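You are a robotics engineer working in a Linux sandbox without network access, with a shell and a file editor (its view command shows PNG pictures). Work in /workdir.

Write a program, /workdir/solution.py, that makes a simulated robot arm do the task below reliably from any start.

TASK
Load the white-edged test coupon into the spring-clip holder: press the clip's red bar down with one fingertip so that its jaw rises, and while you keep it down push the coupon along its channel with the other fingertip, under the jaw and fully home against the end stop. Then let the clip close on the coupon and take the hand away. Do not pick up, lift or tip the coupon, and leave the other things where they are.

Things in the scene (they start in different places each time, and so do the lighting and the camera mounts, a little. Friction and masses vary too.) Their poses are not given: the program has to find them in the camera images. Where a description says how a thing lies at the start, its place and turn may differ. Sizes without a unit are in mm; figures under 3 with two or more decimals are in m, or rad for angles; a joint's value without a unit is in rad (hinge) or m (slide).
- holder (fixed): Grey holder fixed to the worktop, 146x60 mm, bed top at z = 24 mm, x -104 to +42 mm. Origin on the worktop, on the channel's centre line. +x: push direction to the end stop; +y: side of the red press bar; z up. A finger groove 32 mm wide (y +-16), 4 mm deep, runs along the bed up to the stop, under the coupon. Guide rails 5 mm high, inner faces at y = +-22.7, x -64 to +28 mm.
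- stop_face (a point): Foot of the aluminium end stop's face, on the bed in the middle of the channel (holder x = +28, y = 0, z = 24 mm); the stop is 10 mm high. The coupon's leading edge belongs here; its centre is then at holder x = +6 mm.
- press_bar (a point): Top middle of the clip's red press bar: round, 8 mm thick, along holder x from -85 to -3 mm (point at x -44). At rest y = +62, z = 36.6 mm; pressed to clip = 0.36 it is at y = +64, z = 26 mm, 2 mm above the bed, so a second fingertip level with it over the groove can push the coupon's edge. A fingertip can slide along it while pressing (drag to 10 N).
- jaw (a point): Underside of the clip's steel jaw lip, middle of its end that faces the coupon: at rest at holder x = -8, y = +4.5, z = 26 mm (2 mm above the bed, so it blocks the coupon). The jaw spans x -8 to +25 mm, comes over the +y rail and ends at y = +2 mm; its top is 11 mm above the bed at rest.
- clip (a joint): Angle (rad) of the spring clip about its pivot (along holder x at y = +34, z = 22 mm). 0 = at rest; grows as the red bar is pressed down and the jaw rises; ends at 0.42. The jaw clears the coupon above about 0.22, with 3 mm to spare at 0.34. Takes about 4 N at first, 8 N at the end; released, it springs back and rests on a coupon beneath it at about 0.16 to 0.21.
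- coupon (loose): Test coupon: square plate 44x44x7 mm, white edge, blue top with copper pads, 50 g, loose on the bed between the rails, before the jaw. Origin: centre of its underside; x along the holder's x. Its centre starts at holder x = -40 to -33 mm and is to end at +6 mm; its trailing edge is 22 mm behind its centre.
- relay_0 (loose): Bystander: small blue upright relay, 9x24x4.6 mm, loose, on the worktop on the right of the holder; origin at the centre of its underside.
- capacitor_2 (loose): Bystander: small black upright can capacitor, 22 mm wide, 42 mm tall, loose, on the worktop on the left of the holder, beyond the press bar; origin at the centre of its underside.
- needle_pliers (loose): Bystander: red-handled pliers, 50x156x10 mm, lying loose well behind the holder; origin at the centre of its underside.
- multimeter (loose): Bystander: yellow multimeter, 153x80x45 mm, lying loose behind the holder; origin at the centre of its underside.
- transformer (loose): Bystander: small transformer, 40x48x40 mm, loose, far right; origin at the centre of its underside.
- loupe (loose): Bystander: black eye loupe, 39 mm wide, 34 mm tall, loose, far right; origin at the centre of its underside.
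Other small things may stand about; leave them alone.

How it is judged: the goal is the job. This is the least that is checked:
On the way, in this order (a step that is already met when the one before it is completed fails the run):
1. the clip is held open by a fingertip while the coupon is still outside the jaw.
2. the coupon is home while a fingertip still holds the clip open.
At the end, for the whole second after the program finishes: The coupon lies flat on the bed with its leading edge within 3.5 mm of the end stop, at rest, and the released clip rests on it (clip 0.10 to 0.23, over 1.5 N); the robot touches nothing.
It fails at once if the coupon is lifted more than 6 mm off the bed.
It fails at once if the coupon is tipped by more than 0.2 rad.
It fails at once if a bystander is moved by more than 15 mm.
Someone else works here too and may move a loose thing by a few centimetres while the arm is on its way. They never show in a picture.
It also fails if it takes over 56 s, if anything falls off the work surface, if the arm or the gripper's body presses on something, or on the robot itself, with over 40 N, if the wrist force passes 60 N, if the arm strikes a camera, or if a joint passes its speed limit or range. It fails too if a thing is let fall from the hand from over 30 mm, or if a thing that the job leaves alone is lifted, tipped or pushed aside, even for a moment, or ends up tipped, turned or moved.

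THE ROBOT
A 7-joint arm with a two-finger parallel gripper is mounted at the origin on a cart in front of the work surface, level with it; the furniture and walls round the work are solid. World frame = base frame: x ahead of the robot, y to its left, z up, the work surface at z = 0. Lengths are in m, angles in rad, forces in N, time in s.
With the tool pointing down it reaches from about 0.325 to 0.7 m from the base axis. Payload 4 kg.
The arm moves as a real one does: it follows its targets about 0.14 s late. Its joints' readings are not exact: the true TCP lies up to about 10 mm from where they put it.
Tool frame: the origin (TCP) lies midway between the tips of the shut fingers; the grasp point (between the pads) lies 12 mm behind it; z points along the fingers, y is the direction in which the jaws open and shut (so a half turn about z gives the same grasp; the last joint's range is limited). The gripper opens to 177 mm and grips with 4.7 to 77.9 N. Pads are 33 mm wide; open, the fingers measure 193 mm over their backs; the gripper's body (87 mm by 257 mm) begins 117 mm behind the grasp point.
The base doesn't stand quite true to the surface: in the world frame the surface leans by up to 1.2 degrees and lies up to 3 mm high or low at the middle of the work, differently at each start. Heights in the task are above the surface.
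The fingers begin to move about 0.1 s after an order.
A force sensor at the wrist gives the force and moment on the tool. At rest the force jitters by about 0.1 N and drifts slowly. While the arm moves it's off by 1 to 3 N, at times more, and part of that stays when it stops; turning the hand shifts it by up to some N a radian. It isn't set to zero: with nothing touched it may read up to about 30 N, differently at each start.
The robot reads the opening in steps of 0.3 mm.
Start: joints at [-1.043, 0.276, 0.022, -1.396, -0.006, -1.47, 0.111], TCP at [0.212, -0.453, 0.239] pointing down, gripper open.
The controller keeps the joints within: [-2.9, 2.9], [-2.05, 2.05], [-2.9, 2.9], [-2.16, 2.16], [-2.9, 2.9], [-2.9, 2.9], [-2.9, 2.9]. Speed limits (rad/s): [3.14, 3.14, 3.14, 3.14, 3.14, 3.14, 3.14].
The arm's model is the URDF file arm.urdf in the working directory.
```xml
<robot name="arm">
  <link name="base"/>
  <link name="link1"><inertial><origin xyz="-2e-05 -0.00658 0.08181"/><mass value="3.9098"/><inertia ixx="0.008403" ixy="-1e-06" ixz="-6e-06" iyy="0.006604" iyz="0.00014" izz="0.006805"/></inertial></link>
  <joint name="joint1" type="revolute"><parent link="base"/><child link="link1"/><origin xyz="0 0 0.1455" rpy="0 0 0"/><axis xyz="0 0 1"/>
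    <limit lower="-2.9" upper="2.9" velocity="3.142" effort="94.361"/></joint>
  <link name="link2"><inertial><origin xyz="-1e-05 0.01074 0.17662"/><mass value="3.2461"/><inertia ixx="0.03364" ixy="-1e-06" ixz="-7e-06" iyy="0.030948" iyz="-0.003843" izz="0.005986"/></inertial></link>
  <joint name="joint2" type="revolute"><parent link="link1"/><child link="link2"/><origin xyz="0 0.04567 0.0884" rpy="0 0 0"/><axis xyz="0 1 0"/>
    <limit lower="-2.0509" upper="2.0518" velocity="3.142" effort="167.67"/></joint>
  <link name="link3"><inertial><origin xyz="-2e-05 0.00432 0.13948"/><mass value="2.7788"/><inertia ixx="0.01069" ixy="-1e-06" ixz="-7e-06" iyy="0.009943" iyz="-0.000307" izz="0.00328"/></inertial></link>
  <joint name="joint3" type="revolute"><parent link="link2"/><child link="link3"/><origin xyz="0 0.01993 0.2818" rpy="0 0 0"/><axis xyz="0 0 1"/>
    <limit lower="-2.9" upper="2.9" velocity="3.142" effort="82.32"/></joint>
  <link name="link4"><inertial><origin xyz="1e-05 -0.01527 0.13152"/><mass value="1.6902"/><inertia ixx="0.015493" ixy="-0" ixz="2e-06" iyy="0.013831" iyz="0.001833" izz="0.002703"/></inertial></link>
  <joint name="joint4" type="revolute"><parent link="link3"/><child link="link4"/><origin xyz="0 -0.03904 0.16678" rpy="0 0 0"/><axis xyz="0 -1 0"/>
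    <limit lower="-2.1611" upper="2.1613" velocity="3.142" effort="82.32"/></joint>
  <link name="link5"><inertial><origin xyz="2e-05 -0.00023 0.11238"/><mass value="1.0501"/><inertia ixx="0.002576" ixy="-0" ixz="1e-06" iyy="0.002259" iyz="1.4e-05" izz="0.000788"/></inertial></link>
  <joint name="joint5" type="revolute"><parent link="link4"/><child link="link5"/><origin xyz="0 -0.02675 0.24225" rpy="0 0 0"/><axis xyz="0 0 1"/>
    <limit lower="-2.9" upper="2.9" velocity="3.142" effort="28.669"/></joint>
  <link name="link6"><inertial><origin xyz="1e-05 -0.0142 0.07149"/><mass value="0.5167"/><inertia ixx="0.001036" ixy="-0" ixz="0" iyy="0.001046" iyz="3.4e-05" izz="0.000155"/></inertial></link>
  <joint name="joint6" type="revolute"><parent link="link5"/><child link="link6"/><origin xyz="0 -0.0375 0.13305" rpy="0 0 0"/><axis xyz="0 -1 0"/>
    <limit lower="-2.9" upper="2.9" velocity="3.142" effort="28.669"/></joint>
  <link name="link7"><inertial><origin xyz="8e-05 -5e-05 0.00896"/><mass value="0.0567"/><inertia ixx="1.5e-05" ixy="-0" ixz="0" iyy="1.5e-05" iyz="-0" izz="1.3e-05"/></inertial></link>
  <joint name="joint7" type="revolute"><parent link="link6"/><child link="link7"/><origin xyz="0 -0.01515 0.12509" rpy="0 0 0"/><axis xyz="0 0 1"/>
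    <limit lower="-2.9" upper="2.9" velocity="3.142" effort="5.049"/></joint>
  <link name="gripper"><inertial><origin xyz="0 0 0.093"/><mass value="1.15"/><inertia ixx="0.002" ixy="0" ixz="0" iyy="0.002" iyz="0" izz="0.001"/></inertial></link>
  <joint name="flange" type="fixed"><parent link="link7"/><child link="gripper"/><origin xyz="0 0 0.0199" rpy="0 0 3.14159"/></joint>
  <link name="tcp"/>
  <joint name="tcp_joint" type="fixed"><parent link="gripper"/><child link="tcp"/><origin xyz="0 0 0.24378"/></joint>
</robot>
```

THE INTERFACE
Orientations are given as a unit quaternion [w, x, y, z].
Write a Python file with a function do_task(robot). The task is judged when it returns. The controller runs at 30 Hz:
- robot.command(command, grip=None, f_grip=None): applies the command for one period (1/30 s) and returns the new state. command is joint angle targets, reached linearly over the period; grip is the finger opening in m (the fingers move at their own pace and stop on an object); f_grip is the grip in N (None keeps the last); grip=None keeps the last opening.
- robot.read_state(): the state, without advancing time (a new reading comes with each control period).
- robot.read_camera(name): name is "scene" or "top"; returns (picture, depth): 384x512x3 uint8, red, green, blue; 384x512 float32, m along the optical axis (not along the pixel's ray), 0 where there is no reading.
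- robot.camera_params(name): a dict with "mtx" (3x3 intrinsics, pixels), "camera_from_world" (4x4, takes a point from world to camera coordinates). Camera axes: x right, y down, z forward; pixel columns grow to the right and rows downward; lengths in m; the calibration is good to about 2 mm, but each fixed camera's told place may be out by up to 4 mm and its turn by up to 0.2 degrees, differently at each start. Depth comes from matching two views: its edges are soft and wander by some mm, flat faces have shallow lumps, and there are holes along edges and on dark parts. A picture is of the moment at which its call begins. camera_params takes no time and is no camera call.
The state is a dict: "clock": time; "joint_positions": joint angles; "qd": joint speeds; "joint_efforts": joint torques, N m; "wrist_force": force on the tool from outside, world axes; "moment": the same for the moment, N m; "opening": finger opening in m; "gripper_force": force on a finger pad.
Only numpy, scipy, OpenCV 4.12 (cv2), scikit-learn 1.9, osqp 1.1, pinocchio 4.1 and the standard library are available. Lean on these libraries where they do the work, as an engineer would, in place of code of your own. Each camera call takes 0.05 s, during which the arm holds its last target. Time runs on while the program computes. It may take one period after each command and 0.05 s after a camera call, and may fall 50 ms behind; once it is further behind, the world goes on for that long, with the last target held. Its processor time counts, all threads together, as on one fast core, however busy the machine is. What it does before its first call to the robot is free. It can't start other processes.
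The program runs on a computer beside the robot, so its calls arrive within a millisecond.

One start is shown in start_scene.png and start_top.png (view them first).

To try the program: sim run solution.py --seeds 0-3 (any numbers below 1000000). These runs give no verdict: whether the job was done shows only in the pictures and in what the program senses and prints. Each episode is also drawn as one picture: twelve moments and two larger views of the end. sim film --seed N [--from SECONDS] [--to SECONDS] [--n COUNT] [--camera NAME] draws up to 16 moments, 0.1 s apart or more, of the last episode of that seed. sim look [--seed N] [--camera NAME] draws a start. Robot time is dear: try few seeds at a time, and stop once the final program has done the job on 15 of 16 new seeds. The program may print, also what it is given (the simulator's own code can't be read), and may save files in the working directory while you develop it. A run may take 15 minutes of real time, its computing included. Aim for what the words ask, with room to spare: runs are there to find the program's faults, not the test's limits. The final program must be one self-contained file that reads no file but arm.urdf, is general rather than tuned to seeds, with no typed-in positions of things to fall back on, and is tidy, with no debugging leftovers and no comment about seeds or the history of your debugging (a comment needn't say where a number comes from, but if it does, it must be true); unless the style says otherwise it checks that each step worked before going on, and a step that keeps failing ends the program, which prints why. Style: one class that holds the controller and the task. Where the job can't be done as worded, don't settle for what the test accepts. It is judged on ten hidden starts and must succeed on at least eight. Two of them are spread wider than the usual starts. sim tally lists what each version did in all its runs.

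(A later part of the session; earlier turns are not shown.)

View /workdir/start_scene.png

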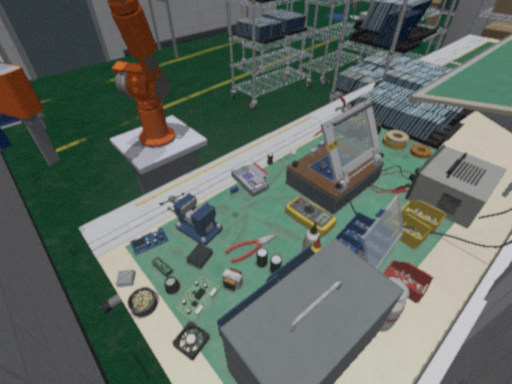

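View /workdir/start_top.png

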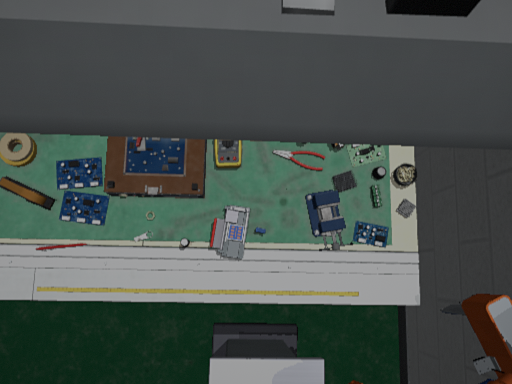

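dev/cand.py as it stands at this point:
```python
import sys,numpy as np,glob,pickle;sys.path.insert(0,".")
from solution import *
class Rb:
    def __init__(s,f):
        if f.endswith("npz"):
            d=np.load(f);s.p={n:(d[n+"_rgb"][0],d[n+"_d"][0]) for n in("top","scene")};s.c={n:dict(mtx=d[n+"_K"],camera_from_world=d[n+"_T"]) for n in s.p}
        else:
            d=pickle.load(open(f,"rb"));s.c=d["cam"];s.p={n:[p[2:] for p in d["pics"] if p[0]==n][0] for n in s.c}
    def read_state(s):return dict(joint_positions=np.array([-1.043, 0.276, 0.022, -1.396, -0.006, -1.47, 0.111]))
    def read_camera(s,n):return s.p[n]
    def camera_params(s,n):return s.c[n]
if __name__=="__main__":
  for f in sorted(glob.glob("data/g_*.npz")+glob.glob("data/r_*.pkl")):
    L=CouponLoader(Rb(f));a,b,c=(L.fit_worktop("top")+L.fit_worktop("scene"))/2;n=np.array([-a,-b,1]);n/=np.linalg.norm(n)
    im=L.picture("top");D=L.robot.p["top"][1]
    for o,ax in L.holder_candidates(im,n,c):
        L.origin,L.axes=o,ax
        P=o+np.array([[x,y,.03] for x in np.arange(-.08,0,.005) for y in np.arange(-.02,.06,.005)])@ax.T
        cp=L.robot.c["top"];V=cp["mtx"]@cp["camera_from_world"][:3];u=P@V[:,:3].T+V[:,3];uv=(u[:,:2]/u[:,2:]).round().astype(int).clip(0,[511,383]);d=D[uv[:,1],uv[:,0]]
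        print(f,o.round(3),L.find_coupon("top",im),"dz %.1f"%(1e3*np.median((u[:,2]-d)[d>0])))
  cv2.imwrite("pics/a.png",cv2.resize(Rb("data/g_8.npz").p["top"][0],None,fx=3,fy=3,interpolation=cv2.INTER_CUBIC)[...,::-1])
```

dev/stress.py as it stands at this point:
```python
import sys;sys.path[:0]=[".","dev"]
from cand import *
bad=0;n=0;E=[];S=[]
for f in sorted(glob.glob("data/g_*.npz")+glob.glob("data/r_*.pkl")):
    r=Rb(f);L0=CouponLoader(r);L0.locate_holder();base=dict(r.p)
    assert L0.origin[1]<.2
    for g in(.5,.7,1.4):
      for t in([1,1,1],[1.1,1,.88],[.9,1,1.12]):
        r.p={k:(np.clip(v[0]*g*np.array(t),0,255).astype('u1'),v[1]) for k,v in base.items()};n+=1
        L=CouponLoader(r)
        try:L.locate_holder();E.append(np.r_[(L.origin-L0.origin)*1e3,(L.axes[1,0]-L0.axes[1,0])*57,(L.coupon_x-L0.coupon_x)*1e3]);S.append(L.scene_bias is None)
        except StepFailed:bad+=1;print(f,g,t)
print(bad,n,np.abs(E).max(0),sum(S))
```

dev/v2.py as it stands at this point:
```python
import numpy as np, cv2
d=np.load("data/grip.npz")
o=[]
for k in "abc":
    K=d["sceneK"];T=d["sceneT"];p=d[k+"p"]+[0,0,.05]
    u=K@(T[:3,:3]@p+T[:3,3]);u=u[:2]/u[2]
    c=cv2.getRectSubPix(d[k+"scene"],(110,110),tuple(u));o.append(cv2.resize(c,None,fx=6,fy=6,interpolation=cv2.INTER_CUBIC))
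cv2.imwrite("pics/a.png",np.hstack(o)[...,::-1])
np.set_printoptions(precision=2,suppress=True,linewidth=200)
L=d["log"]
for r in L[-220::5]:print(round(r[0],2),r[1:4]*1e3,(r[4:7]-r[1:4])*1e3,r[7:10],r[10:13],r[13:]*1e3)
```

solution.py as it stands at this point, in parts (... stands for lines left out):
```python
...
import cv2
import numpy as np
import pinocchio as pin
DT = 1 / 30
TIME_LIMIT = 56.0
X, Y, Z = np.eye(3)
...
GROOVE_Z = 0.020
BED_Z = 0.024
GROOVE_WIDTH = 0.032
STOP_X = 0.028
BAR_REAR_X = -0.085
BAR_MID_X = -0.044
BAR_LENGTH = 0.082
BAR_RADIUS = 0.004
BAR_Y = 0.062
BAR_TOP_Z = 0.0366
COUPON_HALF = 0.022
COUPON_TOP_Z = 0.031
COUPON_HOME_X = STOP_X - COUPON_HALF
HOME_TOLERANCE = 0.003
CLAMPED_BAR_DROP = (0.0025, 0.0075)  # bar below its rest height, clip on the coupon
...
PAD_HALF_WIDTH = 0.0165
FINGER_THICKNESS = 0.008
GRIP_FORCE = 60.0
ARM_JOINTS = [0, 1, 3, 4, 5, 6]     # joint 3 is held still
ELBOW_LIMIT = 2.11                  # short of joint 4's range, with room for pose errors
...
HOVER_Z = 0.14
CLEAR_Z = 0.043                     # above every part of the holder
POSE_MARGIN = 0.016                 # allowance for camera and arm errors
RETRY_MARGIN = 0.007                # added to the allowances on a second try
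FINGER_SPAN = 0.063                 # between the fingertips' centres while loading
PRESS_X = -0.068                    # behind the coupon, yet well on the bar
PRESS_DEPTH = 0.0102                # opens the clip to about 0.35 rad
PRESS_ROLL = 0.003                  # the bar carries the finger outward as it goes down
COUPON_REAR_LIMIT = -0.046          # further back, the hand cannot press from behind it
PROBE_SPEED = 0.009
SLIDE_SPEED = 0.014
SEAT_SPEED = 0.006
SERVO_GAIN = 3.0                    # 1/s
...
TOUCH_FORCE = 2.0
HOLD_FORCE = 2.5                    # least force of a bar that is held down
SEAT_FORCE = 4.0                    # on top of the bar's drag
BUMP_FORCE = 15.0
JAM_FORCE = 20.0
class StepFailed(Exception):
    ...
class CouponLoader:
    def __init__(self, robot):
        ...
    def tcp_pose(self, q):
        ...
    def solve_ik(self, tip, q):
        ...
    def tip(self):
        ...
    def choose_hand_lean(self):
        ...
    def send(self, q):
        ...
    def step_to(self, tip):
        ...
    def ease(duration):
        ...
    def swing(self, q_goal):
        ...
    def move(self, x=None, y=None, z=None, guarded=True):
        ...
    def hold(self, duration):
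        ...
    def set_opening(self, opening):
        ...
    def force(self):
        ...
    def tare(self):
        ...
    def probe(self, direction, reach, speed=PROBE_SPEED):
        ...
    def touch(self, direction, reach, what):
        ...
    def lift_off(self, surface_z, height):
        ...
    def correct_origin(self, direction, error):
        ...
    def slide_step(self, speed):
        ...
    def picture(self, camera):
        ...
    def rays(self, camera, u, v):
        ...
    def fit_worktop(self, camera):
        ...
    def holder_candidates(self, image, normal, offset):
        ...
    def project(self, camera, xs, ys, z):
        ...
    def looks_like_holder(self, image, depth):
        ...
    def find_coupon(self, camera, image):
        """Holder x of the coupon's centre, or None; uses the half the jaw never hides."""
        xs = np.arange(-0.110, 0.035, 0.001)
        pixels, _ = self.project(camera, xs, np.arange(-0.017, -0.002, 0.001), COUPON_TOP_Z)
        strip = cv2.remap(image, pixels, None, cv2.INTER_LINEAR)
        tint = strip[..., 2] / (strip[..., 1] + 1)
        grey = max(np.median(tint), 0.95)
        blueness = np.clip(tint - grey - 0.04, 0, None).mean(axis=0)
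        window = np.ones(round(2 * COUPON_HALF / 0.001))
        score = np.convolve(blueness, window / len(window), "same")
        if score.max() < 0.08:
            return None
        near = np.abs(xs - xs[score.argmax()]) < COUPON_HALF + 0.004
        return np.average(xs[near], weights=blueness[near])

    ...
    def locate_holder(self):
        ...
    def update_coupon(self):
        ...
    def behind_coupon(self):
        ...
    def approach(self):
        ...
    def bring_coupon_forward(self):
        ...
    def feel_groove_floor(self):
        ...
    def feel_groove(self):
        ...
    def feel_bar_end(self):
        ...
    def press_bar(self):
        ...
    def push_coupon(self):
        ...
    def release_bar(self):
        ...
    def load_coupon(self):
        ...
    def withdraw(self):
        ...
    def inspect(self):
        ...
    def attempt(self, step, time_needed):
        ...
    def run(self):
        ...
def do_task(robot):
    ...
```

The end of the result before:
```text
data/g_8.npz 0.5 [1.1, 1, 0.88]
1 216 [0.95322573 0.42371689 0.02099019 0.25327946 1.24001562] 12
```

```bash
cd /workdir; python - <<'E'
s=open("solution.py").read()
def rep(a,b):
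    global s
    assert s.count(a)==1,a
    s=s.replace(a,b)
rep('''        grey = max(np.median(tint), 0.95)
        blueness = np.clip(tint - grey - 0.04, 0, None).mean(axis=0)
''','''        blueness = np.clip(tint - np.median(tint) - 0.04, 0, None).mean(axis=0)
''')
rep("score.max() < 0.08","score.max() < 0.06")
open("solution.py","w").write(s)
E
python dev/stress.py; cat solution.py
```

```text
0 216 [236.91692409  56.74897217   1.48730709  12.00595012  49.26379884] 0
"""Load the test coupon into the spring-clip holder.

The top camera gives the holder's rough pose. Camera and arm together may be
further out than the press bar is thick, so the pose is then refined by touch:
z on the groove's floor, y on its walls, x on the rear end of the bar. With one
finger on the bar and one over the groove, the hand presses, slides forward
until the coupon meets the end stop, and lets the clip close.

Hand positions are in the holder's frame (m) and refer to the "tip": the point
midway between the two fingertips' leading corners.
"""
import cv2
import numpy as np
import pinocchio as pin

DT = 1 / 30
TIME_LIMIT = 56.0
X, Y, Z = np.eye(3)

# Holder, clip and coupon.
GROOVE_Z = 0.020
BED_Z = 0.024
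GROOVE_WIDTH = 0.032
STOP_X = 0.028
BAR_REAR_X = -0.085
BAR_MID_X = -0.044
BAR_LENGTH = 0.082
BAR_RADIUS = 0.004
BAR_Y = 0.062
BAR_TOP_Z = 0.0366
COUPON_HALF = 0.022
COUPON_TOP_Z = 0.031
COUPON_HOME_X = STOP_X - COUPON_HALF
HOME_TOLERANCE = 0.003
CLAMPED_BAR_DROP = (0.0025, 0.0075)  # bar below its rest height, clip on the coupon

# Hand and arm.
PAD_HALF_WIDTH = 0.0165
FINGER_THICKNESS = 0.008
GRIP_FORCE = 60.0
ARM_JOINTS = [0, 1, 3, 4, 5, 6]     # joint 3 is held still
ELBOW_LIMIT = 2.11                  # short of joint 4's range, with room for pose errors

# Motion.
HOVER_Z = 0.14
CLEAR_Z = 0.043                     # above every part of the holder
POSE_MARGIN = 0.016                 # allowance for camera and arm errors
RETRY_MARGIN = 0.007                # added to the allowances on a second try
FINGER_SPAN = 0.063                 # between the fingertips' centres while loading
PRESS_X = -0.068                    # behind the coupon, yet well on the bar
PRESS_DEPTH = 0.0102                # opens the clip to about 0.35 rad
PRESS_ROLL = 0.003                  # the bar carries the finger outward as it goes down
COUPON_REAR_LIMIT = -0.046          # further back, the hand cannot press from behind it
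PROBE_SPEED = 0.009
SLIDE_SPEED = 0.014
SEAT_SPEED = 0.006
SERVO_GAIN = 3.0                    # 1/s

# Forces.
TOUCH_FORCE = 2.0
HOLD_FORCE = 2.5                    # least force of a bar that is held down
SEAT_FORCE = 4.0                    # on top of the bar's drag
BUMP_FORCE = 15.0
JAM_FORCE = 20.0


class StepFailed(Exception):
    """A step did not have the effect it should have had."""


class CouponLoader:
    def __init__(self, robot):
        self.robot = robot
        self.model = pin.buildModelFromUrdf("arm.urdf")
        self.data = self.model.createData()
        self.tcp = self.model.getFrameId("tcp")
        self.state = robot.read_state()
        self.q_start = np.array(self.state["joint_positions"])
        self.q = self.q_start.copy()    # joint target
        self.target = None              # tip target
        self.opening = 0.0
        self.force_zero = np.zeros(3)
        self.extra_margin = 0.0
        self.origin = None              # holder pose, as the top camera sees it
        self.axes = None
        self.felt_offset = np.zeros(3)  # from there to where the arm feels it
        self.tool_axes = None
        self.bar_top = None
        self.coupon_x = None
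        self.scene_bias = None          # scene camera's coupon x less the top camera's

    # ------------------------------------------------------------ kinematics

    def tcp_pose(self, q):
        pin.framesForwardKinematics(self.model, self.data, q)
        return self.data.oMf[self.tcp]

    def solve_ik(self, tip, q):
        """Joint angles near q that put the tip at a point of the holder."""
        goal = self.origin + self.axes @ (tip + self.felt_offset)
        goal -= PAD_HALF_WIDTH * self.tool_axes[:, 0]
        q = q.copy()
        for _ in range(60):
            pose = self.tcp_pose(q)
            error = np.r_[goal - pose.translation, pin.log3(self.tool_axes @ pose.rotation.T)]
            if np.abs(error).max() < 1e-6:
                return q
            jacobian = pin.computeFrameJacobian(
                self.model, self.data, q, self.tcp, pin.LOCAL_WORLD_ALIGNED)
            step = np.linalg.solve(jacobian[:, ARM_JOINTS], error)
            q[ARM_JOINTS] += step / max(1.0, np.abs(step).max() / 0.2)
        raise StepFailed("the holder is out of the arm's reach")

    def tip(self):
        pose = self.tcp_pose(np.asarray(self.state["joint_positions"]))
        corner = pose.translation + PAD_HALF_WIDTH * pose.rotation[:, 0]
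        return self.axes.T @ (corner - self.origin) - self.felt_offset

    def choose_hand_lean(self):
        """Lean the hand forward just enough for the elbow to reach behind the bar."""
        rearmost = np.array([[BAR_REAR_X - POSE_MARGIN - RETRY_MARGIN, y, GROOVE_Z]
                             for y in (-POSE_MARGIN, FINGER_SPAN / 2 + POSE_MARGIN)])
        for lean in np.arange(0.02, 0.29, 0.02):
            self.tool_axes = self.axes @ pin.exp3(lean * Y) @ np.diag([1.0, -1.0, -1.0])
            if all(abs(self.solve_ik(tip, self.q)[3]) < ELBOW_LIMIT for tip in rearmost):
                return
        raise StepFailed("the holder is too close to the arm's base")

    # ---------------------------------------------------------------- motion

    def send(self, q):
        if np.any(np.abs(q) > self.model.upperPositionLimit - 0.005):
            raise StepFailed("a joint would leave its range")
        if np.any(np.abs(q - self.q) > 0.7 * self.model.velocityLimit * DT):
            raise StepFailed("a joint would move too fast")
        self.q = q
        self.state = self.robot.command(q, self.opening, GRIP_FORCE)

    def step_to(self, tip):
        self.send(self.solve_ik(tip, self.q))
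        self.target = tip

    @staticmethod
    def ease(duration):
        s = np.linspace(0, 1, int(np.ceil(duration / DT)) + 1)[1:]
        return s ** 3 * (10 - 15 * s + 6 * s ** 2)

    def swing(self, q_goal):
        q_from = self.q
        for s in self.ease(1.0 + 1.2 * np.abs(q_goal - q_from).max()):
            self.send(q_from + s * (q_goal - q_from))

    def move(self, x=None, y=None, z=None, guarded=True):
        """Go in a straight line; coordinates left out stay as they are."""
        start = self.target
        goal = np.array([old if new is None else new for old, new in zip(start, (x, y, z))])
        force_before = self.force()
        for s in self.ease(0.2 + 3.0 * np.sqrt(np.linalg.norm(goal - start))):
            self.step_to(start + s * (goal - start))
            if guarded and np.linalg.norm(self.force() - force_before) > BUMP_FORCE:
                self.step_to(self.tip())
                raise StepFailed("the hand met something in its way")

    def hold(self, duration):
        """Stand still and return the mean force."""
        forces = []
        for _ in range(round(duration / DT)):
            self.send(self.q)
            forces.append(self.force())
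        return np.mean(forces, axis=0)

    def set_opening(self, opening):
        self.opening = opening
        for _ in range(round(2.5 / DT)):
            if abs(self.state["opening"] - opening) < 0.0006:
                return
            self.send(self.q)
        raise StepFailed("the fingers did not reach their opening")

    # ----------------------------------------------------------------- touch

    def force(self):
        return self.axes.T @ self.state["wrist_force"] - self.force_zero

    def tare(self):
        self.hold(0.2)
        self.force_zero = self.force_zero + self.hold(0.13)

    def probe(self, direction, reach, speed=PROBE_SPEED):
        """Creep until something resists; return the tip's place then, or None."""
        start = self.target
        for travel in np.arange(0, reach, speed * DT):
            self.step_to(start + travel * direction)
            if -self.force() @ direction > TOUCH_FORCE:
                contact = self.tip()
                self.step_to(self.target + ((contact - self.target) @ direction) * direction)
                return contact
        return None

    def touch(self, direction, reach, what):
        self.tare()
        contact = self.probe(direction, reach)
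        if contact is None:
            raise StepFailed(f"could not feel {what}")
        return contact

    def lift_off(self, surface_z, height):
        """Rise just clear of a surface; joint friction can swallow so small a move."""
        while self.tip()[2] < surface_z + 0.0005:
            if self.target[2] > surface_z + 0.015:
                raise StepFailed("the fingertips do not come off the holder")
            self.step_to(self.target + PROBE_SPEED * DT * Z)
        self.move(z=surface_z + height, guarded=False)

    def correct_origin(self, direction, error):
        """Shift the holder's frame by a felt error without moving the hand."""
        self.felt_offset = self.felt_offset + direction * error
        self.target = self.target - direction * error

    def slide_step(self, speed):
        """One period along the pressed bar.

        The bar's drag bends the soft arm by several mm, also across the
        motion, so y and z are servoed on the joint readings.
        """
        wanted = np.array([0.0, (FINGER_SPAN + PRESS_ROLL) / 2, self.bar_top - PRESS_DEPTH])
        velocity = SERVO_GAIN * (wanted - self.tip())
        velocity[0] = speed
        self.step_to(self.target + velocity * DT)

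    # ---------------------------------------------------------------- vision

    def picture(self, camera):
        return self.robot.read_camera(camera)[0].astype(np.float32)

    def rays(self, camera, u, v):
        """The camera's place and the pixels' rays, scaled to unit depth."""
        params = self.robot.camera_params(camera)
        pose = np.linalg.inv(params["camera_from_world"])
        pixels = np.column_stack([u, v, np.ones(len(u))])
        return pose[:3, 3], pixels @ np.linalg.inv(params["mtx"]).T @ pose[:3, :3].T

    def fit_worktop(self, camera):
        """Coefficients of the worktop's plane z = a x + b y + c, from a camera's depth."""
        depth = self.robot.read_camera(camera)[1]
        v, u = 2 * np.array(np.nonzero(depth[::2, ::2]))
        eye, rays = self.rays(camera, u, v)
        x, y, z = (eye + rays * depth[v, u, None]).T
        near = (x > 0.3) & (x < 0.85) & (np.abs(y) < 0.45) & (np.abs(z) < 0.03)
        design, z = np.column_stack([x, y, np.ones(len(x))])[near], z[near]
        if len(z) < 500:
            raise StepFailed(f"the {camera} camera cannot see the worktop")
        inliers = np.ones(len(z), bool)
        for tolerance in (0.015, 0.008, 0.005, 0.004, 0.004):
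            fit = np.linalg.lstsq(design[inliers], z[inliers], rcond=None)[0]
            inliers = np.abs(design @ fit - z) < tolerance
        return fit

    def holder_candidates(self, image, normal, offset):
        """Holder poses (origin, axes) implied by red streaks of the bar's size."""
        redness = np.clip(image[..., 0] - image[..., 1:].max(axis=2), 0, None)
        count, labels, stats, _ = cv2.connectedComponentsWithStats((redness > 30).astype(np.uint8))
        bar_z = BAR_TOP_Z - BAR_RADIUS
        for label in range(1, count):
            if not 25 < stats[label, cv2.CC_STAT_AREA] < 250:
                continue
            v, u = np.nonzero(cv2.dilate((labels == label).astype(np.uint8), np.ones((3, 3))))
            eye, rays = self.rays("top", u, v)
            points = eye + rays * ((offset + bar_z - normal @ eye) / (rays @ normal))[:, None]
            centre = np.average(points, axis=0, weights=redness[v, u])
            spread, directions = np.linalg.eigh(np.cov(points.T, aweights=redness[v, u]))
            width, length = np.sqrt(12 * spread[1:])
            if abs(length - BAR_LENGTH) > 0.012 or width > 3 * BAR_RADIUS:
                continue
            along = directions[:, 2] * np.sign(directions[:, 2] @ centre)   # away from the base
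            axes = np.column_stack([along, np.cross(normal, along), normal])
            yield centre - axes @ [BAR_MID_X, BAR_Y, bar_z], axes

    def project(self, camera, xs, ys, z):
        """Pixels and depths of a grid of holder points; rows follow ys, columns xs."""
        x, y = np.meshgrid(xs, ys)
        points = self.origin + np.dstack([x, y, np.full_like(x, z)]) @ self.axes.T
        params = self.robot.camera_params(camera)
        view = params["mtx"] @ params["camera_from_world"][:3]
        scaled = points @ view[:, :3].T + view[:, 3]
        return (scaled[..., :2] / scaled[..., 2:]).astype(np.float32), scaled[..., 2]

    def looks_like_holder(self, image, depth):
        """Is there something grey, of the holder's height, beside the supposed bar?"""
        pixels, expected = self.project(
            "top", np.linspace(-0.080, -0.008, 20), np.linspace(0.028, 0.052, 8), BED_Z + 0.003)
        colour = np.median(cv2.remap(image, pixels, None, cv2.INTER_LINEAR), axis=(0, 1))
        measured = cv2.remap(depth, pixels, None, cv2.INTER_NEAREST)
        errors = (measured - expected)[measured > 0]
        return colour.min() > 0.7 * colour.max() and len(errors) > 0 and abs(np.median(errors)) < 0.02

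    def find_coupon(self, camera, image):
        """Holder x of the coupon's centre, or None; uses the half the jaw never hides."""
        xs = np.arange(-0.110, 0.035, 0.001)
        pixels, _ = self.project(camera, xs, np.arange(-0.017, -0.002, 0.001), COUPON_TOP_Z)
        strip = cv2.remap(image, pixels, None, cv2.INTER_LINEAR)
        tint = strip[..., 2] / (strip[..., 1] + 1)
        blueness = np.clip(tint - np.median(tint) - 0.04, 0, None).mean(axis=0)
        window = np.ones(round(2 * COUPON_HALF / 0.001))
        score = np.convolve(blueness, window / len(window), "same")
        if score.max() < 0.06:
            return None
        near = np.abs(xs - xs[score.argmax()]) < COUPON_HALF + 0.004
        return np.average(xs[near], weights=blueness[near])

    # ------------------------------------------------------------------ task

    def locate_holder(self):
        a, b, c = (self.fit_worktop("top") + self.fit_worktop("scene")) / 2
        scale = np.linalg.norm([a, b, 1.0])
        normal, offset = np.array([-a, -b, 1.0]) / scale, c / scale
        image, depth = self.robot.read_camera("top")
        image = image.astype(np.float32)
        for origin, axes in self.holder_candidates(image, normal, offset):
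            self.origin, self.axes = origin, axes
            coupon_x = self.find_coupon("top", image)
            if coupon_x is not None and self.looks_like_holder(image, depth):
                seen_x = self.find_coupon("scene", self.picture("scene"))
                self.scene_bias = None if seen_x is None else seen_x - coupon_x
                self.coupon_x = coupon_x
                return
        raise StepFailed("cannot see a red bar with the coupon beside it")

    def update_coupon(self):
        """Look again with the scene camera, as the arm now blocks the top one."""
        seen_x = self.find_coupon("scene", self.picture("scene"))
        if seen_x is not None and self.scene_bias is not None:
            self.coupon_x = seen_x - self.scene_bias

    def behind_coupon(self):
        return self.coupon_x - COUPON_HALF - POSE_MARGIN - self.extra_margin

    def approach(self):
        self.choose_hand_lean()
        hover = np.array([self.behind_coupon(), 0.0, HOVER_Z])
        self.swing(self.solve_ik(hover, self.q))
        self.target = hover
        self.set_opening(0.0)
        self.move(z=CLEAR_Z + POSE_MARGIN)

    def bring_coupon_forward(self):
        """If the coupon has been moved back, slide it to where the bar is in reach."""
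        self.update_coupon()
        if self.coupon_x > COUPON_REAR_LIMIT:
            return
        self.move(x=self.coupon_x + 0.010, y=0.0)
        self.move(z=COUPON_TOP_Z + POSE_MARGIN)
        top = self.touch(-Z, 2 * POSE_MARGIN, "the top of the coupon")
        self.correct_origin(Z, top[2] - COUPON_TOP_Z)
        self.move(z=CLEAR_Z, guarded=False)
        self.move(x=self.behind_coupon())
        self.move(z=BED_Z + 0.0025)
        while self.coupon_x < COUPON_REAR_LIMIT + 0.004:
            if self.target[0] > COUPON_REAR_LIMIT - COUPON_HALF + 2 * POSE_MARGIN:
                raise StepFailed("the coupon does not come forward")
            self.move(x=self.target[0] + min(0.020, COUPON_REAR_LIMIT + 0.008 - self.coupon_x))
            self.hold(0.1)
            self.update_coupon()
        self.move(x=self.target[0] - 0.006)
        self.move(z=CLEAR_Z)

    def feel_groove_floor(self):
        """Touch down at two places across the groove; the lower is on its floor."""
        spread = 0.007 + self.extra_margin
        self.move(x=self.behind_coupon(), y=spread)
        self.move(z=BED_Z + POSE_MARGIN)
        left = self.touch(-Z, 2.5 * POSE_MARGIN, "the holder's bed")
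        self.move(z=left[2] + 0.007, guarded=False)
        self.move(y=-spread)
        floor = self.touch(-Z, 0.018, "the holder's bed")
        if floor[2] > left[2] + 0.002:
            self.lift_off(floor[2], 0.003)
            self.move(y=spread)
            floor = left
        self.correct_origin(Z, floor[2] - GROOVE_Z)

    def feel_groove(self):
        """The groove's floor gives the holder's height, its walls the centre line."""
        self.feel_groove_floor()
        self.lift_off(GROOVE_Z, 0.0019)
        right = self.touch(-Y, 0.022, "the groove's right wall")[1]
        self.move(y=right + 0.012, guarded=False)
        left = self.touch(Y, 0.012, "the groove's left wall")[1]
        self.move(y=left - 0.003, guarded=False)
        if abs(left - right + 2 * FINGER_THICKNESS - GROOVE_WIDTH) > 0.004:
            raise StepFailed("the groove does not feel as wide as it should")
        self.correct_origin(Y, (left + right) / 2)
        self.move(z=CLEAR_Z)

    def feel_bar_end(self):
        margin = POSE_MARGIN + self.extra_margin
        self.opening = FINGER_SPAN - FINGER_THICKNESS
        self.move(x=BAR_REAR_X - margin, y=BAR_Y - FINGER_SPAN / 2)
        self.set_opening(self.opening)
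        self.tare()
        if self.probe(-Z, CLEAR_Z - BAR_TOP_Z + 2 * BAR_RADIUS, 2 * PROBE_SPEED) is not None:
            raise StepFailed("the finger came down on the press bar, not behind it")
        end = self.touch(X, 2 * margin, "the end of the press bar")
        self.correct_origin(X, end[0] - BAR_REAR_X)
        self.move(x=BAR_REAR_X - 0.004, guarded=False)
        self.move(z=CLEAR_Z)

    def press_bar(self):
        self.update_coupon()
        x = min(PRESS_X, self.coupon_x - COUPON_HALF - 0.006)
        if x < BAR_REAR_X + 1.5 * BAR_RADIUS:
            raise StepFailed("the coupon lies too far back to press the bar from behind it")
        self.move(x=x, y=(FINGER_SPAN - PRESS_ROLL) / 2, z=BAR_TOP_Z + 0.004)
        self.bar_top = self.touch(-Z, 0.012, "the top of the press bar")[2]
        self.move(y=self.target[1] + PRESS_ROLL, z=self.bar_top - PRESS_DEPTH, guarded=False)
        self.hold(0.2)
        if self.hold(0.1)[2] < HOLD_FORCE or self.bar_top - self.tip()[2] < 0.75 * PRESS_DEPTH:
            raise StepFailed("the finger is not holding the bar down")

    def push_coupon(self):
        home = COUPON_HOME_X - COUPON_HALF
        drags = []
        while self.tip()[0] < home - 0.005:
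            self.slide_step(SLIDE_SPEED)
            drags.append(-self.force()[0])
            if drags[-1] > JAM_FORCE:
                raise StepFailed("the coupon is blocked in its channel")
            if self.force()[2] < HOLD_FORCE:
                raise StepFailed("the finger slipped off the press bar")
        seated_force = np.median(drags[-20:]) + SEAT_FORCE
        while -self.force()[0] < seated_force and self.tip()[0] < home + 0.005:
            self.slide_step(SEAT_SPEED)
        self.hold(0.4)
        if abs(self.tip()[0] - home) > HOME_TOLERANCE:
            raise StepFailed("did not feel the coupon reach the end stop")

    def release_bar(self):
        """Let the bar up gently; return how far below its rest height it stays."""
        # Draw back first, or the rising finger would lift the coupon's edge.
        back = self.tip()[0] - 0.002
        while self.tip()[0] > back and self.force()[0] < JAM_FORCE:
            self.slide_step(-1.5 * SLIDE_SPEED)
        self.move(*(self.tip() - 0.002 * X), guarded=False)
        rise = np.array([0.0, -PRESS_ROLL / PRESS_DEPTH, 1.0]) * PROBE_SPEED * DT
        while self.force()[2] > HOLD_FORCE and self.target[2] < CLEAR_Z:
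            self.step_to(self.target + rise)
        drop = self.bar_top - self.tip()[2]
        self.move(z=CLEAR_Z, guarded=False)
        return drop

    def load_coupon(self):
        self.press_bar()
        try:
            self.push_coupon()
        finally:
            drop = self.release_bar()
        if not CLAMPED_BAR_DROP[0] < drop < CLAMPED_BAR_DROP[1]:
            raise StepFailed("the clip did not come to rest on the coupon")

    def withdraw(self):
        if self.target is not None:
            self.move(z=HOVER_Z, guarded=False)
            self.target = None
            self.swing(self.q_start)
            self.hold(0.2)

    def inspect(self):
        self.withdraw()
        coupon_x = self.find_coupon("top", self.picture("top"))
        if coupon_x is None or abs(coupon_x - COUPON_HOME_X) > HOME_TOLERANCE:
            raise StepFailed("the top camera does not show the coupon at the end stop")

    def attempt(self, step, time_needed):
        """Do a step; if it fails, lift the hand and try once more while time allows."""
        for margin in (0.0, RETRY_MARGIN):
            self.extra_margin = margin
            try:
                return step()
            except StepFailed as failure:
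                print(f"{step.__name__}: {failure}.")
                if self.target is not None:
                    self.move(z=max(CLEAR_Z, self.target[2] + POSE_MARGIN), guarded=False)
                if self.state["clock"] + time_needed > TIME_LIMIT:
                    raise StepFailed(f"{step.__name__} failed, with no time left to repeat it")
        raise StepFailed(f"{step.__name__} failed twice")

    def run(self):
        # Each step, with the seconds needed from its start to the end of the task.
        steps = ((self.locate_holder, 39), (self.approach, 38), (self.bring_coupon_forward, 42),
                 (self.feel_groove, 36), (self.feel_bar_end, 24), (self.load_coupon, 18),
                 (self.inspect, 1))
        try:
            for step, time_needed in steps:
                self.attempt(step, time_needed)
            print("The coupon is home and the clip rests on it.")
        except StepFailed as failure:
            print(f"Giving up: {failure}.")
            self.withdraw()


def do_task(robot):
    CouponLoader(robot).run()
```

```bash
cd /workdir; sed -i 's/;S.append(L.scene_bias is None)/;S.append(L.scene_bias is None);abs(E[-1][:2]).max()>5 and print(f,g,t,L.origin,L.axes[:,0],L.coupon_x)/' dev/stress.py; python dev/stress.py
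```

```text
data/g_5.npz 1.4 [1.1, 1, 0.88] [0.78083623 0.10355333 0.00132257] [ 0.99362647  0.11252896 -0.00660789] 0.016302383167676317
0 216 [236.91692409  56.74897217   1.48730709  12.00595012  49.26379884] 0
```

```bash
cd /workdir; python - <<'E'
s=open("solution.py").read()
def rep(a,b):
    global s
    assert s.count(a)==1,a
    s=s.replace(a,b)
rep('''            if not 25 < stats[label, cv2.CC_STAT_AREA] < 250:
                continue
            v, u = np.nonzero(cv2.dilate((labels == label).astype(np.uint8), np.ones((3, 3))))
''','''            if not 25 < stats[label, cv2.CC_STAT_AREA] < 250:
                continue
            streak = labels == label
            if redness[streak].sum() < 0.5 * image[streak, 0].sum():    # brown or orange
                continue
            v, u = np.nonzero(cv2.dilate(streak.astype(np.uint8), np.ones((3, 3))))
''')
rep('''        return colour.min() > 0.7 * colour.max() and len(errors) > 0 and abs(np.median(errors)) < 0.02
''','''        is_grey = colour.min() > 0.7 * colour.max()
        return is_grey and len(errors) > 0 and abs(np.median(errors)) < 0.02
''')
rep('''        self.move(x=x, y=(FINGER_SPAN - PRESS_ROLL) / 2, z=BAR_TOP_Z + 0.004)''','''        self.move(x=x, y=(FINGER_SPAN - PRESS_ROLL) / 2, z=BAR_TOP_Z + 0.004)''')
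open("solution.py","w").write(s)
t=s.replace("            if redness[streak].sum() <","            R.append(redness[streak].sum()/image[streak,0].sum())\n            if redness[streak].sum() <").replace("            along = dir","            A.append(R[-1])\n            along = dir")+"\nR=[];A=[]\n"
open("dev/sol_dbg.py","w").write(t)
E
python dev/stress.py; sed 's/from cand import \*/from cand import *;from sol_dbg import */' dev/stress.py > dev/s2.py; echo 'print(np.percentile(A,[0,5,50,100]))' >> dev/s2.py; python dev/s2.py
```

```text
data/r_11.pkl 1.4 [0.9, 1, 1.12]
1 216 [0.95322573 0.42371689 0.02099019 0.25327946 1.24001562] 0
data/r_11.pkl 1.4 [0.9, 1, 1.12]
1 216 [0.95322573 0.42371689 0.02099019 0.25327946 1.24001562] 0
[0.50698602 0.57336124 0.66416895 0.74222499]
```

```bash
cd /workdir; sed -i 's/< 0.5 \* image\[streak, 0\].sum():    #/< 0.42 * image[streak, 0].sum():   #/' solution.py; python dev/stress.py; sim run solution.py --seeds 200-207 --film
```

```text
0 216 [0.95322573 0.42371689 0.02099019 0.25327946 1.24001562] 0
seed 200: ran (36.92 s)
  peaks (forces smoothed over 0.04 s; joint_speed as a share of its limit): {'wrist_N': 17.27, 'joint_speed': 0.29}
  printed:
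    The coupon is home and the clip rests on it.
seed 201: ran (37.15 s)
  peaks (forces smoothed over 0.04 s; joint_speed as a share of its limit): {'wrist_N': 16.74, 'joint_speed': 0.33}
  printed:
    The coupon is home and the clip rests on it.
seed 202: ran (36.62 s)
  peaks (forces smoothed over 0.04 s; joint_speed as a share of its limit): {'wrist_N': 17.29, 'joint_speed': 0.31}
  printed:
    The coupon is home and the clip rests on it.
seed 203: ran (37.22 s)
  peaks (forces smoothed over 0.04 s; joint_speed as a share of its limit): {'wrist_N': 16.62, 'joint_speed': 0.3}
  printed:
    The coupon is home and the clip rests on it.
seed 204: ran (36.48 s)
  peaks (forces smoothed over 0.04 s; joint_speed as a share of its limit): {'wrist_N': 16.4, 'joint_speed': 0.3}
  printed:
    The coupon is home and the clip rests on it.
seed 205: ran (37.45 s)
  peaks (forces smoothed over 0.04 s; joint_speed as a share of its limit): {'wrist_N': 17.3, 'joint_speed': 0.31}
  printed:
    The coupon is home and the clip rests on it.
seed 206: ran (36.35 s)
  peaks (forces smoothed over 0.04 s; joint_speed as a share of its limit): {'wrist_N': 17.8, 'joint_speed': 0.29}
  printed:
    The coupon is home and the clip rests on it.
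seed 207: ran (36.68 s)
  peaks (forces smoothed over 0.04 s; joint_speed as a share of its limit): {'wrist_N': 17.37, 'joint_speed': 0.3}
  printed:
    The coupon is home and the clip rests on it.
seed 200 drawn, picture: /workdir/pics/film_35_200.png
seed 201 drawn, picture: /workdir/pics/film_35_201.png
seed 202 drawn, picture: /workdir/pics/film_35_202.png
seed 203 drawn, picture: /workdir/pics/film_35_203.png
seed 204 drawn, picture: /workdir/pics/film_35_204.png
seed 205 drawn, picture: /workdir/pics/film_35_205.png
seed 206 drawn, picture: /workdir/pics/film_35_206.png
seed 207 drawn, picture: /workdir/pics/film_35_207.png
8 run
```

```bash
cd /workdir; sim run solution.py --seeds 208-215 --film | grep -v printed; python - <<'E'
import cv2,glob,numpy as np
o=[]
for s in range(200,216):
    im=cv2.imread(sorted(glob.glob(f"pics/film_*_{s}.png"))[-1]);c=im[675+170:675+340,170:370]
    o.append(cv2.putText(cv2.resize(c,None,fx=2.5,fy=2.5,interpolation=cv2.INTER_CUBIC),str(s),(5,25),0,.8,(0,255,255),2))
cv2.imwrite("pics/a.png",np.vstack([np.hstack(o[i:i+4]) for i in range(0,16,4)]))
E
sim tally
```

View /workdir/pics/a.png

```text
seed 208: ran (37.05 s)
  peaks (forces smoothed over 0.04 s; joint_speed as a share of its limit): {'wrist_N': 16.39, 'joint_speed': 0.33}
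    The coupon is home and the clip rests on it.
seed 209: ran (36.72 s)
  peaks (forces smoothed over 0.04 s; joint_speed as a share of its limit): {'wrist_N': 16.68, 'joint_speed': 0.32}
    The coupon is home and the clip rests on it.
seed 210: ran (35.45 s)
  peaks (forces smoothed over 0.04 s; joint_speed as a share of its limit): {'wrist_N': 17.32, 'joint_speed': 0.29}
    The coupon is home and the clip rests on it.
seed 211: ran (36.05 s)
  peaks (forces smoothed over 0.04 s; joint_speed as a share of its limit): {'wrist_N': 15.24, 'joint_speed': 0.31}
    The coupon is home and the clip rests on it.
seed 212: ran (36.08 s)
  peaks (forces smoothed over 0.04 s; joint_speed as a share of its limit): {'wrist_N': 19.15, 'joint_speed': 0.29}
    The coupon is home and the clip rests on it.
seed 213: ran (36.78 s)
  peaks (forces smoothed over 0.04 s; joint_speed as a share of its limit): {'wrist_N': 16.88, 'joint_speed': 0.3}
    The coupon is home and the clip rests on it.
seed 214: ran (36.58 s)
  peaks (forces smoothed over 0.04 s; joint_speed as a share of its limit): {'wrist_N': 17.52, 'joint_speed': 0.31}
    The coupon is home and the clip rests on it.
seed 215: ran (36.25 s)
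  peaks (forces smoothed over 0.04 s; joint_speed as a share of its limit): {'wrist_N': 18.43, 'joint_speed': 0.3}
    The coupon is home and the clip rests on it.
seed 208 drawn, picture: /workdir/pics/film_43_208.png
seed 209 drawn, picture: /workdir/pics/film_43_209.png
seed 210 drawn, picture: /workdir/pics/film_43_210.png
seed 211 drawn, picture: /workdir/pics/film_43_211.png
seed 212 drawn, picture: /workdir/pics/film_43_212.png
seed 213 drawn, picture: /workdir/pics/film_43_213.png
seed 214 drawn, picture: /workdir/pics/film_43_214.png
seed 215 drawn, picture: /workdir/pics/film_43_215.png
8 run
version 1, dev/grab.py: 9 runs, on seeds 0-7,105; peak wrist force 1 N, highest fall 0 mm, largest shift of a thing to be left alone 0 mm
version 2, dev/grip.py: 1 runs, on seeds 0; peak wrist force 2 N, highest fall 0 mm, largest shift of a thing to be left alone 0 mm
version 3, dev/grip.py: 1 runs, on seeds 0; peak wrist force 1 N, highest fall 0 mm, largest shift of a thing to be left alone 0 mm
version 4, dev/logged.py: 1 runs, on seeds 0; peak wrist force 19 N, highest fall 0 mm, largest shift of a thing to be left alone 0 mm
version 5, dev/logged.py: 1 runs, on seeds 0; peak wrist force 17 N, highest fall 0 mm, largest shift of a thing to be left alone 0 mm
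version 6, dev/logged.py: 4 runs, on seeds 1-4; peak wrist force 18 N, highest fall 0 mm, largest shift of a thing to be left alone 0 mm
version 7, dev/t_drag.py: 1 runs, on seeds 5; peak wrist force 17 N, highest fall 0 mm, largest shift of a thing to be left alone 0 mm
version 8, dev/t_lean.py: 1 runs, on seeds 2; peak wrist force 17 N, highest fall 0 mm, largest shift of a thing to be left alone 0 mm
version 9, dev/logged.py: 8 runs, on seeds 100-107; peak wrist force 18 N, highest fall 0 mm, largest shift of a thing to be left alone 0 mm
version 10, solution.py as it stands: 16 runs, on seeds 200-215; peak wrist force 19 N, highest fall 0 mm, largest shift of a thing to be left alone 0 mm
```

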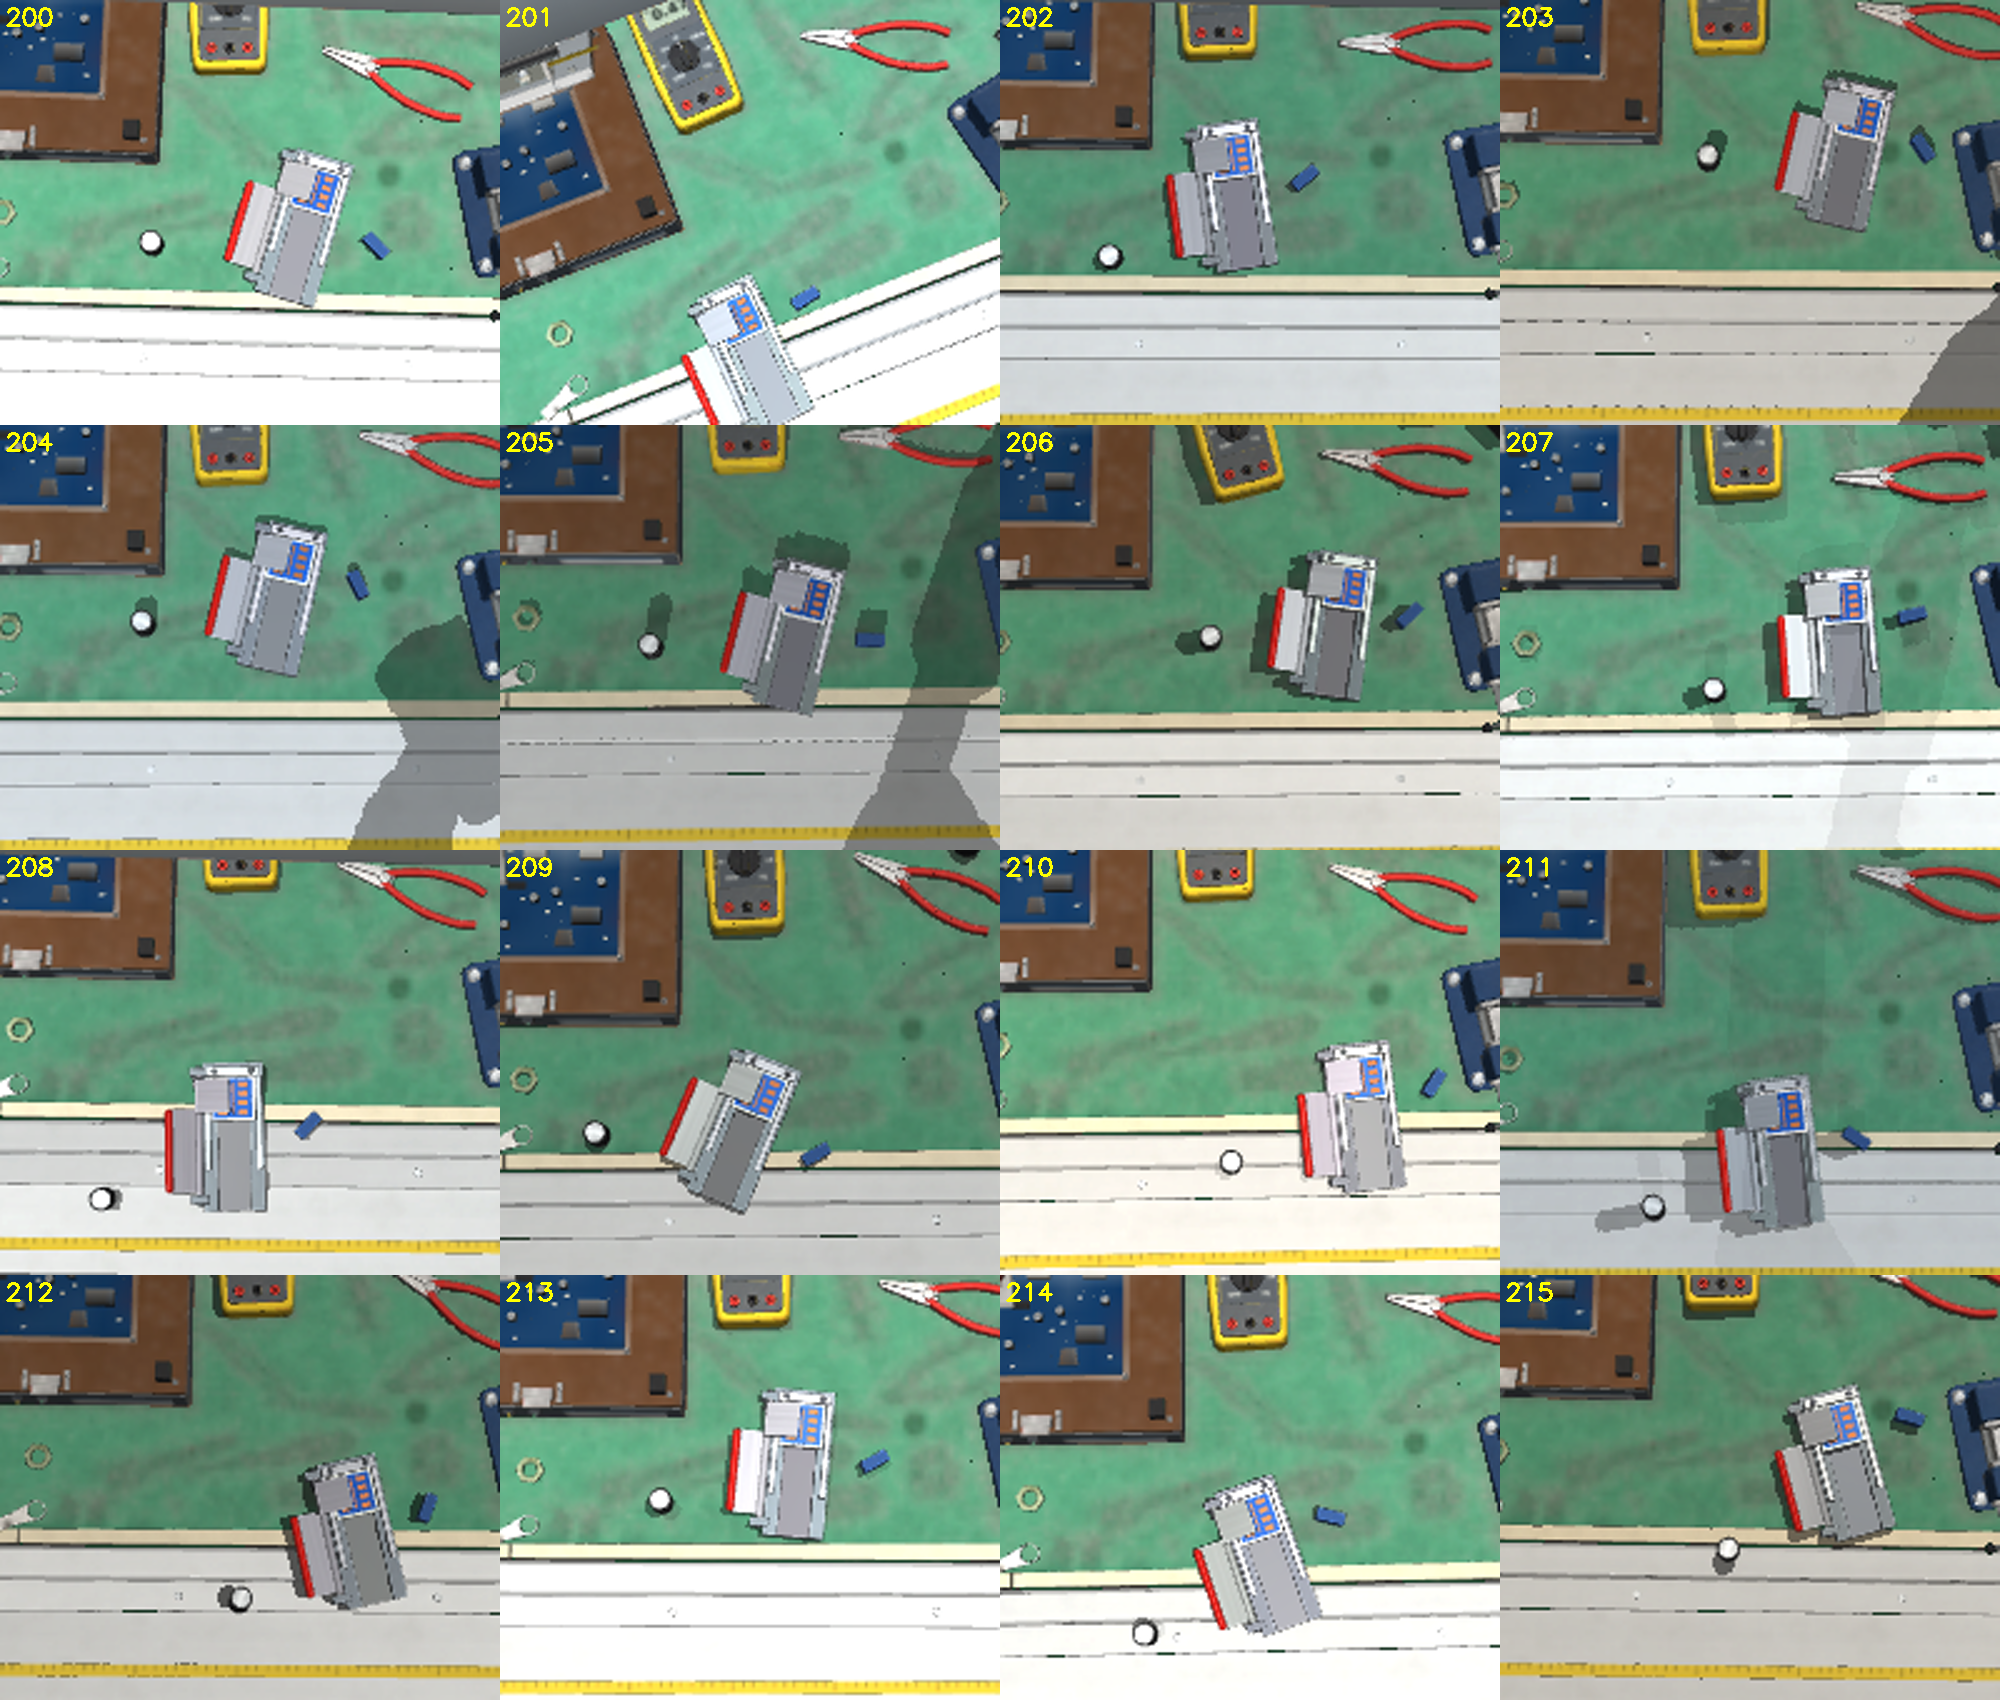

